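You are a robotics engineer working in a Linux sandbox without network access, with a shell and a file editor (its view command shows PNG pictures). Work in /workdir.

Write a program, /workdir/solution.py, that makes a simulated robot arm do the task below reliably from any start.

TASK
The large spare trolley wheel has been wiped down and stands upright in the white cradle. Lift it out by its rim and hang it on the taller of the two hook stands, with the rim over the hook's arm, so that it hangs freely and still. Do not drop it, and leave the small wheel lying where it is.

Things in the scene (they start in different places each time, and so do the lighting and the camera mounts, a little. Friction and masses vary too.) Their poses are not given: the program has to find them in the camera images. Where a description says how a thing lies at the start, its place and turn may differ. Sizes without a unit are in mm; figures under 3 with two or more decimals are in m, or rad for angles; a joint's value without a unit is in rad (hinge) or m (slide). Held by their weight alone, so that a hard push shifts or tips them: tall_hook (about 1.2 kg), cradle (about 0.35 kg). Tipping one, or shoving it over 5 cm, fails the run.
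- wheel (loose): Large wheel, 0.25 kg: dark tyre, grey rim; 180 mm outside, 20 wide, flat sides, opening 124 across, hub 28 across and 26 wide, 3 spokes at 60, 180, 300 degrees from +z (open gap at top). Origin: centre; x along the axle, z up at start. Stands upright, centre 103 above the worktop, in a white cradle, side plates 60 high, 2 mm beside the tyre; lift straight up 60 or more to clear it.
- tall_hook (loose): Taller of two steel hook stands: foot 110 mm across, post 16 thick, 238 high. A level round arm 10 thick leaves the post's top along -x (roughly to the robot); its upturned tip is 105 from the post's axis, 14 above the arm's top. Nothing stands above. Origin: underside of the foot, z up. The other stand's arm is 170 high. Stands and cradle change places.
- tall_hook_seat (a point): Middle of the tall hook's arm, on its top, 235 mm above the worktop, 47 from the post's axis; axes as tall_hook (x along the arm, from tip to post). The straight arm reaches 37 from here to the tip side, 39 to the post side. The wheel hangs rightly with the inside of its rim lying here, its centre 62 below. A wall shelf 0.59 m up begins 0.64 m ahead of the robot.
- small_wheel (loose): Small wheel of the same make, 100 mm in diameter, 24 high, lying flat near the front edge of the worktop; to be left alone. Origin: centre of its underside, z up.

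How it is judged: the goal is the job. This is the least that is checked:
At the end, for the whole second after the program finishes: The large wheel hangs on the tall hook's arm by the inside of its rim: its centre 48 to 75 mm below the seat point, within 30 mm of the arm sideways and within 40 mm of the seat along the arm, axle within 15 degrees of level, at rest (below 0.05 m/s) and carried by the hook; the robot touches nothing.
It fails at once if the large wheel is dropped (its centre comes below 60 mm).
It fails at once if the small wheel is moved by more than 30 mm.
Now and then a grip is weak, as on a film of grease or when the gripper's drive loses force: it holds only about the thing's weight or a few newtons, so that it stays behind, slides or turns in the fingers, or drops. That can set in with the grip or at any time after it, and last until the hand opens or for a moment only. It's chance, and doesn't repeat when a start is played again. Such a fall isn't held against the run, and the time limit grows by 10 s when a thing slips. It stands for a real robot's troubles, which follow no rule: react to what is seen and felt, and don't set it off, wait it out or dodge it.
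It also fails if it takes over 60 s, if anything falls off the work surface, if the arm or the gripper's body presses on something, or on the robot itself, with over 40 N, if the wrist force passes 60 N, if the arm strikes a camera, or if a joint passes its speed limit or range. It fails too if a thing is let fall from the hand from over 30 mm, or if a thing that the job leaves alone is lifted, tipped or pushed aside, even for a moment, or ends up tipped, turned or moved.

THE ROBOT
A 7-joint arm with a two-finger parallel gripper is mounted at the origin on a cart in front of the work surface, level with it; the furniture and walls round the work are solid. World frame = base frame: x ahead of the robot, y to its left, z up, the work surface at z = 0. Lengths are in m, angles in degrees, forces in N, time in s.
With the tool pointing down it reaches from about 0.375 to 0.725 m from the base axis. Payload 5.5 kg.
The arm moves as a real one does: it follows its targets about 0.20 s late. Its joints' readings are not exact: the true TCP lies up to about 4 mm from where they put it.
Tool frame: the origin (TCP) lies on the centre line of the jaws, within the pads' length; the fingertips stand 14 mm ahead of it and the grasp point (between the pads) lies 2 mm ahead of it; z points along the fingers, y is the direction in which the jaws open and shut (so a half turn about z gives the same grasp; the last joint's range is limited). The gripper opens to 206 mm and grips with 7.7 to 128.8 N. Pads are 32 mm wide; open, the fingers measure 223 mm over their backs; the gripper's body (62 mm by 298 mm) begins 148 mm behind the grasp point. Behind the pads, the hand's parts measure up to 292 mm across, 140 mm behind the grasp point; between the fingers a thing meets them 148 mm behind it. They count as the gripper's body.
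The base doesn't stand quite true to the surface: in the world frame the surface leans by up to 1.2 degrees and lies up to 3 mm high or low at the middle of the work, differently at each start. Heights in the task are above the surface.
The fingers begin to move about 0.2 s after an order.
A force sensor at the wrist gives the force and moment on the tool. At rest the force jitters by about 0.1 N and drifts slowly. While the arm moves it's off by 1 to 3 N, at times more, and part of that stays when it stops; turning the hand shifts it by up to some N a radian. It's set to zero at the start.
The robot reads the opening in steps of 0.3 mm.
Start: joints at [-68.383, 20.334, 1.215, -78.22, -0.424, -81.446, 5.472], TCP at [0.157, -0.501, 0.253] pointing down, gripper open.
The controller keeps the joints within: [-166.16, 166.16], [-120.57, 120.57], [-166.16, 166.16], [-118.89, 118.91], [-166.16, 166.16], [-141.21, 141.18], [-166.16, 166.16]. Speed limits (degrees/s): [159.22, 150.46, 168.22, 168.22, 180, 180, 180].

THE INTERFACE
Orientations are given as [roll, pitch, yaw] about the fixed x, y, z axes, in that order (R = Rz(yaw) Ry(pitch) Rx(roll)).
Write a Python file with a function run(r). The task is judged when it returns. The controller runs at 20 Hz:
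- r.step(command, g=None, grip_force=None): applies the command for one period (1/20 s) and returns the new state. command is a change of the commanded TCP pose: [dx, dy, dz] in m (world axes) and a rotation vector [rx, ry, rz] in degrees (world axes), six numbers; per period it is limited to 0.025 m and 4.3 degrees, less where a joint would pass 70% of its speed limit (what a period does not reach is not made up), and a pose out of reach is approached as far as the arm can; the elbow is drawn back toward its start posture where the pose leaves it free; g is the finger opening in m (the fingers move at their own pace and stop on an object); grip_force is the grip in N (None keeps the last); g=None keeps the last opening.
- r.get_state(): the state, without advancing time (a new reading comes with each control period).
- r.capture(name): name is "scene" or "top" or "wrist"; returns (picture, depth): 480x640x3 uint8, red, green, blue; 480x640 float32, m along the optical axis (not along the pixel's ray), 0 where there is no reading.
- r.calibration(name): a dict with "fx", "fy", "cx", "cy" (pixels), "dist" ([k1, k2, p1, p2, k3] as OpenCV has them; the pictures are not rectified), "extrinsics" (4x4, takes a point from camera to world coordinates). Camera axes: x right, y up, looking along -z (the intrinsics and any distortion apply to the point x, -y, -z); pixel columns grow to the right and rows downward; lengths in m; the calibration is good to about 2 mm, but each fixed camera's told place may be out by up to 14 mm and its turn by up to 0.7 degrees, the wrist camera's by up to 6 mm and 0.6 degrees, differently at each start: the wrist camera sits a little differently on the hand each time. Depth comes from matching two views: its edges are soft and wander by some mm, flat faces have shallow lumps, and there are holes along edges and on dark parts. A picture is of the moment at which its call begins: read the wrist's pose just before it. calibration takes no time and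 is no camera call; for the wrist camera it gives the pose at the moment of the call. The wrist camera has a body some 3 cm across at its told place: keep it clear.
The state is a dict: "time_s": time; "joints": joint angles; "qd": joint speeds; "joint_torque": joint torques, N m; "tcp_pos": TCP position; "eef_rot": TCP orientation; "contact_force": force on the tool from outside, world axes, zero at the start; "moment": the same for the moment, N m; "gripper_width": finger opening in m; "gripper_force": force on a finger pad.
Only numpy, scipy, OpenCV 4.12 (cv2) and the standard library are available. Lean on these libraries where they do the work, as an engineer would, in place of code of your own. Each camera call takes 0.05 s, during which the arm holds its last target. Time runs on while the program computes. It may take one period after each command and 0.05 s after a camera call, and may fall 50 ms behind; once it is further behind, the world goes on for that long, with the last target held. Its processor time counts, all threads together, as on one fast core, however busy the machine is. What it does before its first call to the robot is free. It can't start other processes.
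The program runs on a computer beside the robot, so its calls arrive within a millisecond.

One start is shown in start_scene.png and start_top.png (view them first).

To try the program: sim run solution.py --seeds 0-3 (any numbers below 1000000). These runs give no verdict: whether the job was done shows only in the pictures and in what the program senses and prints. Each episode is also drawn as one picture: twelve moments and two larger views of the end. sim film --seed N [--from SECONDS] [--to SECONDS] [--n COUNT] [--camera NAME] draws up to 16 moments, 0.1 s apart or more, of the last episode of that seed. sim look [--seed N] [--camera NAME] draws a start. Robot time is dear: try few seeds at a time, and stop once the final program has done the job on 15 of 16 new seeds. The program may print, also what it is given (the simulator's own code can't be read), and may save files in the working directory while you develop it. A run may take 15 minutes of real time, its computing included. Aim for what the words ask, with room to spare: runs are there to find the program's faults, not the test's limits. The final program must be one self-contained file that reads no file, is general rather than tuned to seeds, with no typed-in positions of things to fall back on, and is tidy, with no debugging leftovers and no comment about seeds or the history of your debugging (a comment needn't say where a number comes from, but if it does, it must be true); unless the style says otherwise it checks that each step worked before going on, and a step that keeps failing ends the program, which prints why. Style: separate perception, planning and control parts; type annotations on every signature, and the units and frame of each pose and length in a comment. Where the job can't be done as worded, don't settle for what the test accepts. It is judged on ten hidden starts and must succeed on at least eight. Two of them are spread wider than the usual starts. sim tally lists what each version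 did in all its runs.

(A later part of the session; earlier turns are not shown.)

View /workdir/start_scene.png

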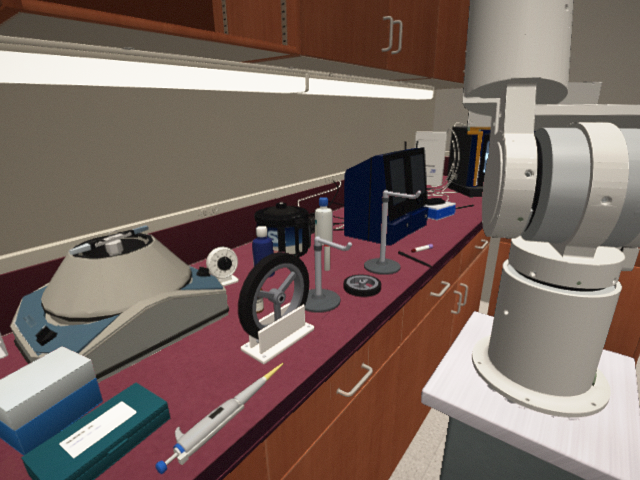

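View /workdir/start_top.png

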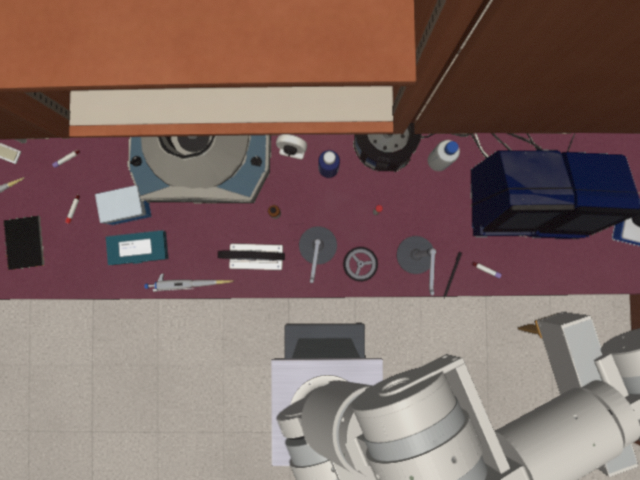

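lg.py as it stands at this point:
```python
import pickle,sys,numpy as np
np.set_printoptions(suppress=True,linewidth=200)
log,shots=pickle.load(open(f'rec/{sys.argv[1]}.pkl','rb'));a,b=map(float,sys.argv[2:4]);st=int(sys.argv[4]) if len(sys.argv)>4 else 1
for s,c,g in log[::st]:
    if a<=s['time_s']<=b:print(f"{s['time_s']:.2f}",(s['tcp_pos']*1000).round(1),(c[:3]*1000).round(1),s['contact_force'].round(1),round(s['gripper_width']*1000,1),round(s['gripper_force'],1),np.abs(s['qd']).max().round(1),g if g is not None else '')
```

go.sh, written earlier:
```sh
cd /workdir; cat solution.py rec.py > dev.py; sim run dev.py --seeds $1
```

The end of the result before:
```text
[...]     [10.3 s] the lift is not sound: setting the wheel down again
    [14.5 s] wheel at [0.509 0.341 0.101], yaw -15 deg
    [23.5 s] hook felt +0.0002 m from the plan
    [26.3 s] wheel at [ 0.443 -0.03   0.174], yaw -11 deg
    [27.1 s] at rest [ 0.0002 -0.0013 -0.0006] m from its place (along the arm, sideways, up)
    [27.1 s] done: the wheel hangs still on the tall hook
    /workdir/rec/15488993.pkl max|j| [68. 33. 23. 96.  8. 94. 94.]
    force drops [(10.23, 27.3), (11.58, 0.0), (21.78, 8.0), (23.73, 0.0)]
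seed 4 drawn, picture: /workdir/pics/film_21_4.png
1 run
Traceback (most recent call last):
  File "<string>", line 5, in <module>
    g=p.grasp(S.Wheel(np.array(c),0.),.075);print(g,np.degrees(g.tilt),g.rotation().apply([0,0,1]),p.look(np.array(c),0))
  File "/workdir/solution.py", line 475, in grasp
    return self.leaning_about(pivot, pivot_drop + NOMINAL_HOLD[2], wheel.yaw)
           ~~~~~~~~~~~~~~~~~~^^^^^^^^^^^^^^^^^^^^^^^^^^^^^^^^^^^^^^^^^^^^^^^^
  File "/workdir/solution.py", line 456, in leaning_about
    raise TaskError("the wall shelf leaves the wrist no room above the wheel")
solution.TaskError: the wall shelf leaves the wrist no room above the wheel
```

```bash
cd /workdir; python3 lg.py 15449774 8.9 10.8 2; python3 lg.py 15488993 9.8 11.6 2; sim film --seed 8 --from 8.6 --to 11.6 --n 8 --camera wrist
```

View /workdir/pics/film_20_8.png

```bash
cd /workdir; sh go.sh 11-18 | grep -v drawn
```

```text
8.92 [ 553.9 -285.3  181.2] [0. 0. 0.] [-0.6  1.3 -0.1] 69.9 0.0 0.9 0.07
9.02 [ 554.2 -285.4  181.2] [0. 0. 0.] [-0.6  1.   0. ] 69.9 0.0 0.3 0.0
9.12 [ 554.1 -285.4  181.1] [0. 0. 0.] [-0.6  0.9 -0.1] 69.9 0.0 0.2 0.0
9.22 [ 554.  -285.4  181. ] [0. 0. 0.] [-0.8  0.9 -0.2] 64.5 0.0 0.1 0.0
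9.32 [ 553.9 -285.3  181. ] [0. 0. 0.] [-0.9  1.  -0.2] 42.3 0.2 0.3 0.0
9.42 [ 553.9 -285.3  180.8] [0. 0. 0.] [-0.5  1.3  0.7] 20.1 40.1 0.3 0.0
9.52 [ 553.8 -285.3  180.6] [0. 0. 0.] [-0.2  1.3  4.2] 20.1 40.0 0.1 0.0
9.62 [ 553.8 -285.3  180.6] [-0.1  0.   0.9] [-0.1  1.3  3.9] 20.1 40.0 0.1 0.0
9.72 [ 553.8 -285.3  180.6] [-0.2  0.   2.6] [-0.1  1.4  3.8] 20.1 40.0 0.1 0.0
9.82 [ 553.8 -285.3  180.7] [-0.3  0.   4.4] [0.7 0.9 1.1] 20.1 40.0 1.2 0.0
9.92 [ 551.3 -284.4  182.5] [-0.4  0.   6.1] [-0.5  1.4 -4.1] 20.1 40.0 11.4 0.0
10.02 [ 550.1 -284.2  190.3] [-0.4  0.   7. ] [-0.7  0.8 -3.7] 20.1 40.0 14.5 0.0
10.12 [ 551.2 -283.9  204.2] [-0.4  0.   7. ] [-0.9  1.3 -2.9] 20.1 40.0 17.7 0.0
10.22 [ 552.5 -282.8  219.6] [-0.4  0.   7. ] [-1.2  1.1 -2.4] 20.1 40.0 18.6 0.0
10.32 [ 552.6 -282.1  233.9] [-1.2  1.1  6.3] [ 0.   1.3 -2.5] 20.1 40.0 19.4 0.0
10.42 [ 551.7 -281.8  247.6] [-3.3  4.1  4.5] [-0.5  1.6 -2.4] 20.1 40.0 18.4 0.0
10.52 [ 549.4 -280.4  260. ] [-5.4  7.1  2.8] [ 0.3  0.6 -1.7] 20.1 40.0 13.5 0.0
10.62 [ 542.7 -276.6  270.3] [-7.5 10.2  1. ] [-0.2 -0.9 -1.4] 20.1 40.0 13.8 0.0
10.72 [ 533.4 -264.2  277.4] [-8.9 12.1 -0.2] [ 0.3 -1.6 -1. ] 20.1 40.0 24.1 0.0
9.88 [510.7 341.5 181.7] [0.  0.  2.6] [ 3.7  0.9 -3.3] 20.3 40.0 1.4 0.0
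9.98 [511.8 342.6 183.2] [0.1 0.  4.4] [ 3.9  1.5 -3.9] 20.3 40.0 3.9 0.0
10.08 [511.2 342.1 186.9] [0.1 0.  6.1] [ 3.4  1.6 -4.3] 20.3 40.0 11.2 0.0
10.18 [510.8 340.9 193.6] [0.1 0.  7. ] [ 3.8  1.9 -4.6] 20.3 40.0 15.0 0.0
10.28 [511.3 339.9 205.3] [0.1 0.  7. ] [ 4.   1.2 -3.7] 20.3 27.3 18.5 0.0
10.38 [512.3 340.3 219.8] [-0.   0.  -1.2] [ 4.   1.  -2.9] 19.8 40.0 16.7 0.0
10.48 [513.6 343.  229.9] [-0.   0.  -2.5] [ 4.5  1.8 -1.2] 19.8 40.0 6.4 0.0
10.58 [513.5 343.5 231.2] [-0.1  0.  -3.7] [ 5.1  1.6 -2.7] 19.8 40.0 1.7 0.0
10.68 [511.1 341.9 228.3] [-0.1  0.  -5. ] [ 2.9  0.3 -2. ] 19.8 40.0 7.8 0.0
10.78 [511.1 342.3 222. ] [-0.1  0.  -5. ] [ 4.   1.4 -3.2] 19.8 40.0 13.4 0.0
10.88 [510.9 341.4 213.3] [-0.1  0.  -3.8] [ 3.5  1.4 -2.5] 19.8 40.0 13.6 0.0
10.98 [510.6 340.4 203. ] [-0.   0.  -2.6] [ 4.6  1.6 -3.5] 19.8 40.0 12.4 0.0
11.08 [510.1 340.5 194. ] [-0.   0.  -1.3] [ 4.   1.6 -3.6] 19.8 40.0 9.4 0.0
11.18 [509.9 340.9 188. ] [-0.   0.  -0.1] [ 3.9  1.  -4.1] 19.8 40.0 6.0 0.0
11.28 [510.2 341.2 185.2] [0. 0. 0.] [ 3.8  1.4 -3.6] 19.8 40.0 2.8 0.0
11.38 [510.6 341.5 184.5] [0. 0. 0.] [ 3.7  1.7 -3.2] 19.8 40.0 1.1 0.0
11.48 [510.9 341.6 184.5] [0. 0. 0.] [ 4.1  1.6 -3.2] 19.8 40.0 0.9 0.038
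11.58 [510.9 341.5 184.3] [0. 0. 0.] [ 3.9  1.5 -3.3] 19.8 40.0 0.9 0.038
picture: /workdir/pics/part_2_8.png
```

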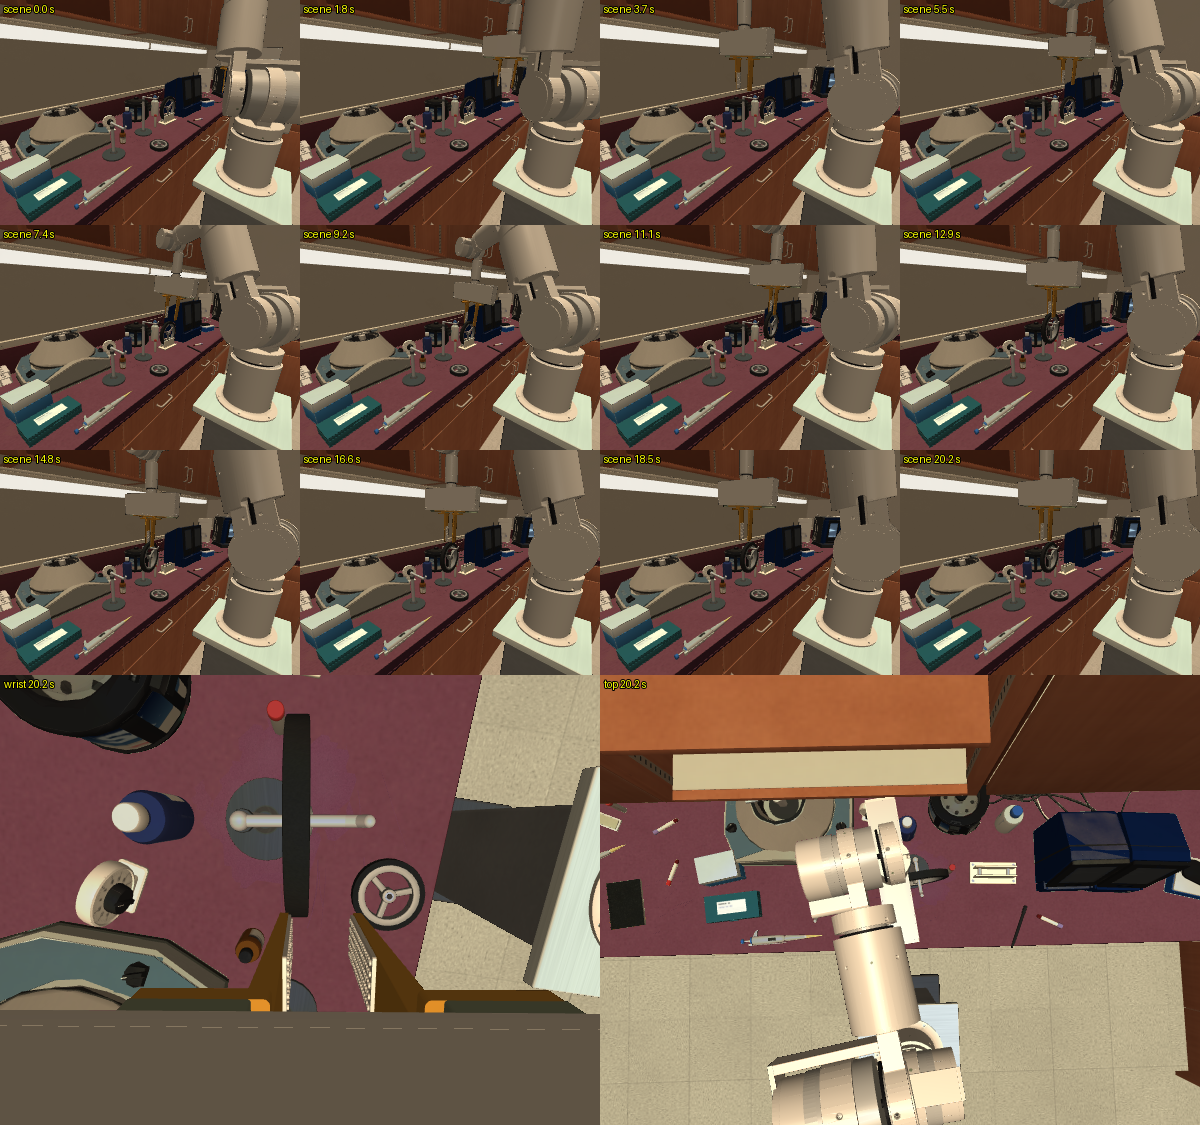

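```text
seed 11: ran (26.67 s, 0.23 s of it while the program computed)
  peaks (forces smoothed over 0.04 s; joint_speed as a share of its limit): {'wrist_N': 8.9, 'joint_speed': 0.28}
  printed:
    [ 3.7 s] hook seat at [0.542 0.    0.231], yaw -13 deg
    [ 5.4 s] wheel at [ 0.432 -0.155  0.099], yaw -6 deg
    [ 8.9 s] the lift is not sound: setting the wheel down again
    [12.8 s] wheel at [ 0.432 -0.155  0.099], yaw -6 deg
    [21.6 s] hook felt -0.0001 m from the plan
    [24.5 s] wheel at [0.542 0.    0.169], yaw -13 deg
    [25.4 s] at rest [ 0.      0.0003 -0.0003] m from its place (along the arm, sideways, up)
    [25.4 s] done: the wheel hangs still on the tall hook
    /workdir/rec/15536721.pkl max|j| [ 68.  22.  21.  97.   5.  90. 118.]
    force drops [(8.82, 22.4), (19.77, 8.0), (21.77, 0.0)]
seed 12: ran (28.25 s, 0.25 s of it while the program computed)
  peaks (forces smoothed over 0.04 s; joint_speed as a share of its limit): {'wrist_N': 50.35, 'joint_speed': 0.25}
  printed:
    [ 4.2 s] hook seat at [0.428 0.2   0.232], yaw -9 deg
    [ 6.3 s] wheel at [ 0.507 -0.034  0.102], yaw -2 deg
    [ 9.9 s] the lift is not sound: setting the wheel down again
    [13.9 s] wheel at [ 0.504 -0.034  0.102], yaw -3 deg
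    [23.4 s] hook felt -0.0001 m from the plan
    [26.1 s] wheel at [0.429 0.199 0.17 ], yaw -9 deg
    [26.9 s] at rest [ 0.0002 -0.0007 -0.0004] m from its place (along the arm, sideways, up)
    [26.9 s] done: the wheel hangs still on the tall hook
    /workdir/rec/15536143.pkl max|j| [ 68.  20.  27. 102.   3.  88.  95.]
    force drops [(9.9, 25.9), (11.15, 0.0), (21.45, 8.0), (23.6, 0.0)]
seed 13: ran (20.73 s, 0.28 s of it while the program computed)
  peaks (forces smoothed over 0.04 s; joint_speed as a share of its limit): {'wrist_N': 7.15, 'joint_speed': 0.33}
  printed:
    [ 4.3 s] hook seat at [0.465 0.255 0.234], yaw -6 deg
    [ 6.5 s] wheel at [ 0.576 -0.001  0.098], yaw 19 deg
    [15.8 s] hook felt -0.0000 m from the plan
    [18.6 s] wheel at [0.466 0.255 0.172], yaw -6 deg
    [19.4 s] at rest [ 0.0003 -0.0001 -0.0004] m from its place (along the arm, sideways, up)
    [19.4 s] done: the wheel hangs still on the tall hook
    /workdir/rec/15528833.pkl max|j| [ 68.  28.  31.  94.   6.  89. 102.]
    force drops [(13.93, 8.0), (16.03, 0.0)]
seed 14: ran (22.42 s, 0.22 s of it while the program computed)
  peaks (forces smoothed over 0.04 s; joint_speed as a share of its limit): {'wrist_N': 31.11, 'joint_speed': 0.31}
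  printed:
    [ 3.1 s] hook seat at [ 0.547 -0.341  0.236], yaw 11 deg
    [ 5.5 s] wheel at [0.46  0.086 0.1  ], yaw -3 deg
    [11.9 s] the grip has weakened: squeezing harder
    [12.5 s] the wheel did not go on: backing off to measure the hook again
    [13.6 s] the wheel has moved in the fingers by [-0.001  0.     0.003]
    [15.0 s] the wheel did not go on: backing off to measure the hook again
    [16.1 s] the wheel has moved in the fingers by [-0.001  0.     0.003]
    [17.5 s] the wheel did not go on: backing off to measure the hook again
    [18.6 s] the wheel has moved in the fingers by [-0.001  0.     0.003]
    [19.9 s] the wheel did not go on: backing off to measure the hook again
    Stopped: the wheel does not go on to the hook
    /workdir/rec/15538449.pkl max|j| [ 68.  27.  14.  97.   6.  91. 120.]
    force drops [(11.87, 20.4)]
seed 15: ran (19.91 s, 0.31 s of it while the program computed)
  peaks (forces smoothed over 0.04 s; joint_speed as a share of its limit): {'wrist_N': 7.07, 'joint_speed': 0.3}
  printed:
    [ 3.7 s] hook seat at [ 0.479 -0.     0.231], yaw -12 deg
    [ 5.5 s] wheel at [ 0.464 -0.211  0.095], yaw 3 deg
    [14.7 s] hook felt -0.0003 m from the plan
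    [17.8 s] wheel at [0.48  0.001 0.168], yaw -12 deg
    [18.6 s] at rest [ 0.0009  0.0011 -0.0006] m from its place (along the arm, sideways, up)
    [18.6 s] done: the wheel hangs still on the tall hook
    /workdir/rec/15553376.pkl max|j| [ 68.  21.  21.  97.   2.  87. 117.]
    force drops [(12.61, 8.0), (14.86, 0.0)]
seed 16: ran (20.37 s, 0.37 s of it while the program computed)
  peaks (forces smoothed over 0.04 s; joint_speed as a share of its limit): {'wrist_N': 7.85, 'joint_speed': 0.29}
  printed:
    [ 4.3 s] hook seat at [0.424 0.258 0.235], yaw -4 deg
    [ 6.1 s] wheel at [0.497 0.052 0.103], yaw 10 deg
    [15.5 s] hook felt -0.0001 m from the plan
    [18.2 s] wheel at [0.425 0.257 0.172], yaw -4 deg
    [19.1 s] at rest [ 0.0008 -0.0015 -0.0009] m from its place (along the arm, sideways, up)
    [19.1 s] done: the wheel hangs still on the tall hook
    /workdir/rec/15557508.pkl max|j| [68. 20. 29. 98.  3. 88. 95.]
    force drops [(13.67, 8.0), (15.72, 0.0)]
seed 17: ran (21.05 s, 0.25 s of it while the program computed)
  peaks (forces smoothed over 0.04 s; joint_speed as a share of its limit): {'wrist_N': 10.13, 'joint_speed': 0.28}
  printed:
    [ 3.9 s] hook seat at [0.455 0.066 0.236], yaw -4 deg
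    [ 6.0 s] wheel at [ 0.583 -0.299  0.097], yaw -9 deg
    [15.8 s] hook felt +0.0003 m from the plan
    [18.9 s] wheel at [0.456 0.066 0.173], yaw -4 deg
    [19.8 s] at rest [ 0.0008  0.0006 -0.0004] m from its place (along the arm, sideways, up)
    [19.8 s] done: the wheel hangs still on the tall hook
    /workdir/rec/15563327.pkl max|j| [ 68.  31.  23. 100.   2.  89. 118.]
    force drops [(13.8, 12.0), (16.0, 0.0)]
seed 18: ran (20.21 s, 0.36 s of it while the program computed)
  peaks (forces smoothed over 0.04 s; joint_speed as a share of its limit): {'wrist_N': 12.94, 'joint_speed': 0.41}
  printed:
    [ 3.9 s] hook seat at [0.445 0.064 0.235], yaw -12 deg
    [ 5.7 s] wheel at [ 0.496 -0.238  0.102], yaw 24 deg
    [15.1 s] hook felt -0.0003 m from the plan
    [18.1 s] wheel at [0.446 0.064 0.173], yaw -13 deg
    [18.9 s] at rest [ 0.0012  0.0003 -0.0001] m from its place (along the arm, sideways, up)
    [18.9 s] done: the wheel hangs still on the tall hook
    /workdir/rec/15560069.pkl max|j| [ 68.  24.  23. 102.   2.  86. 126.]
    force drops [(13.31, 8.0), (15.31, 0.0)]
8 run
```

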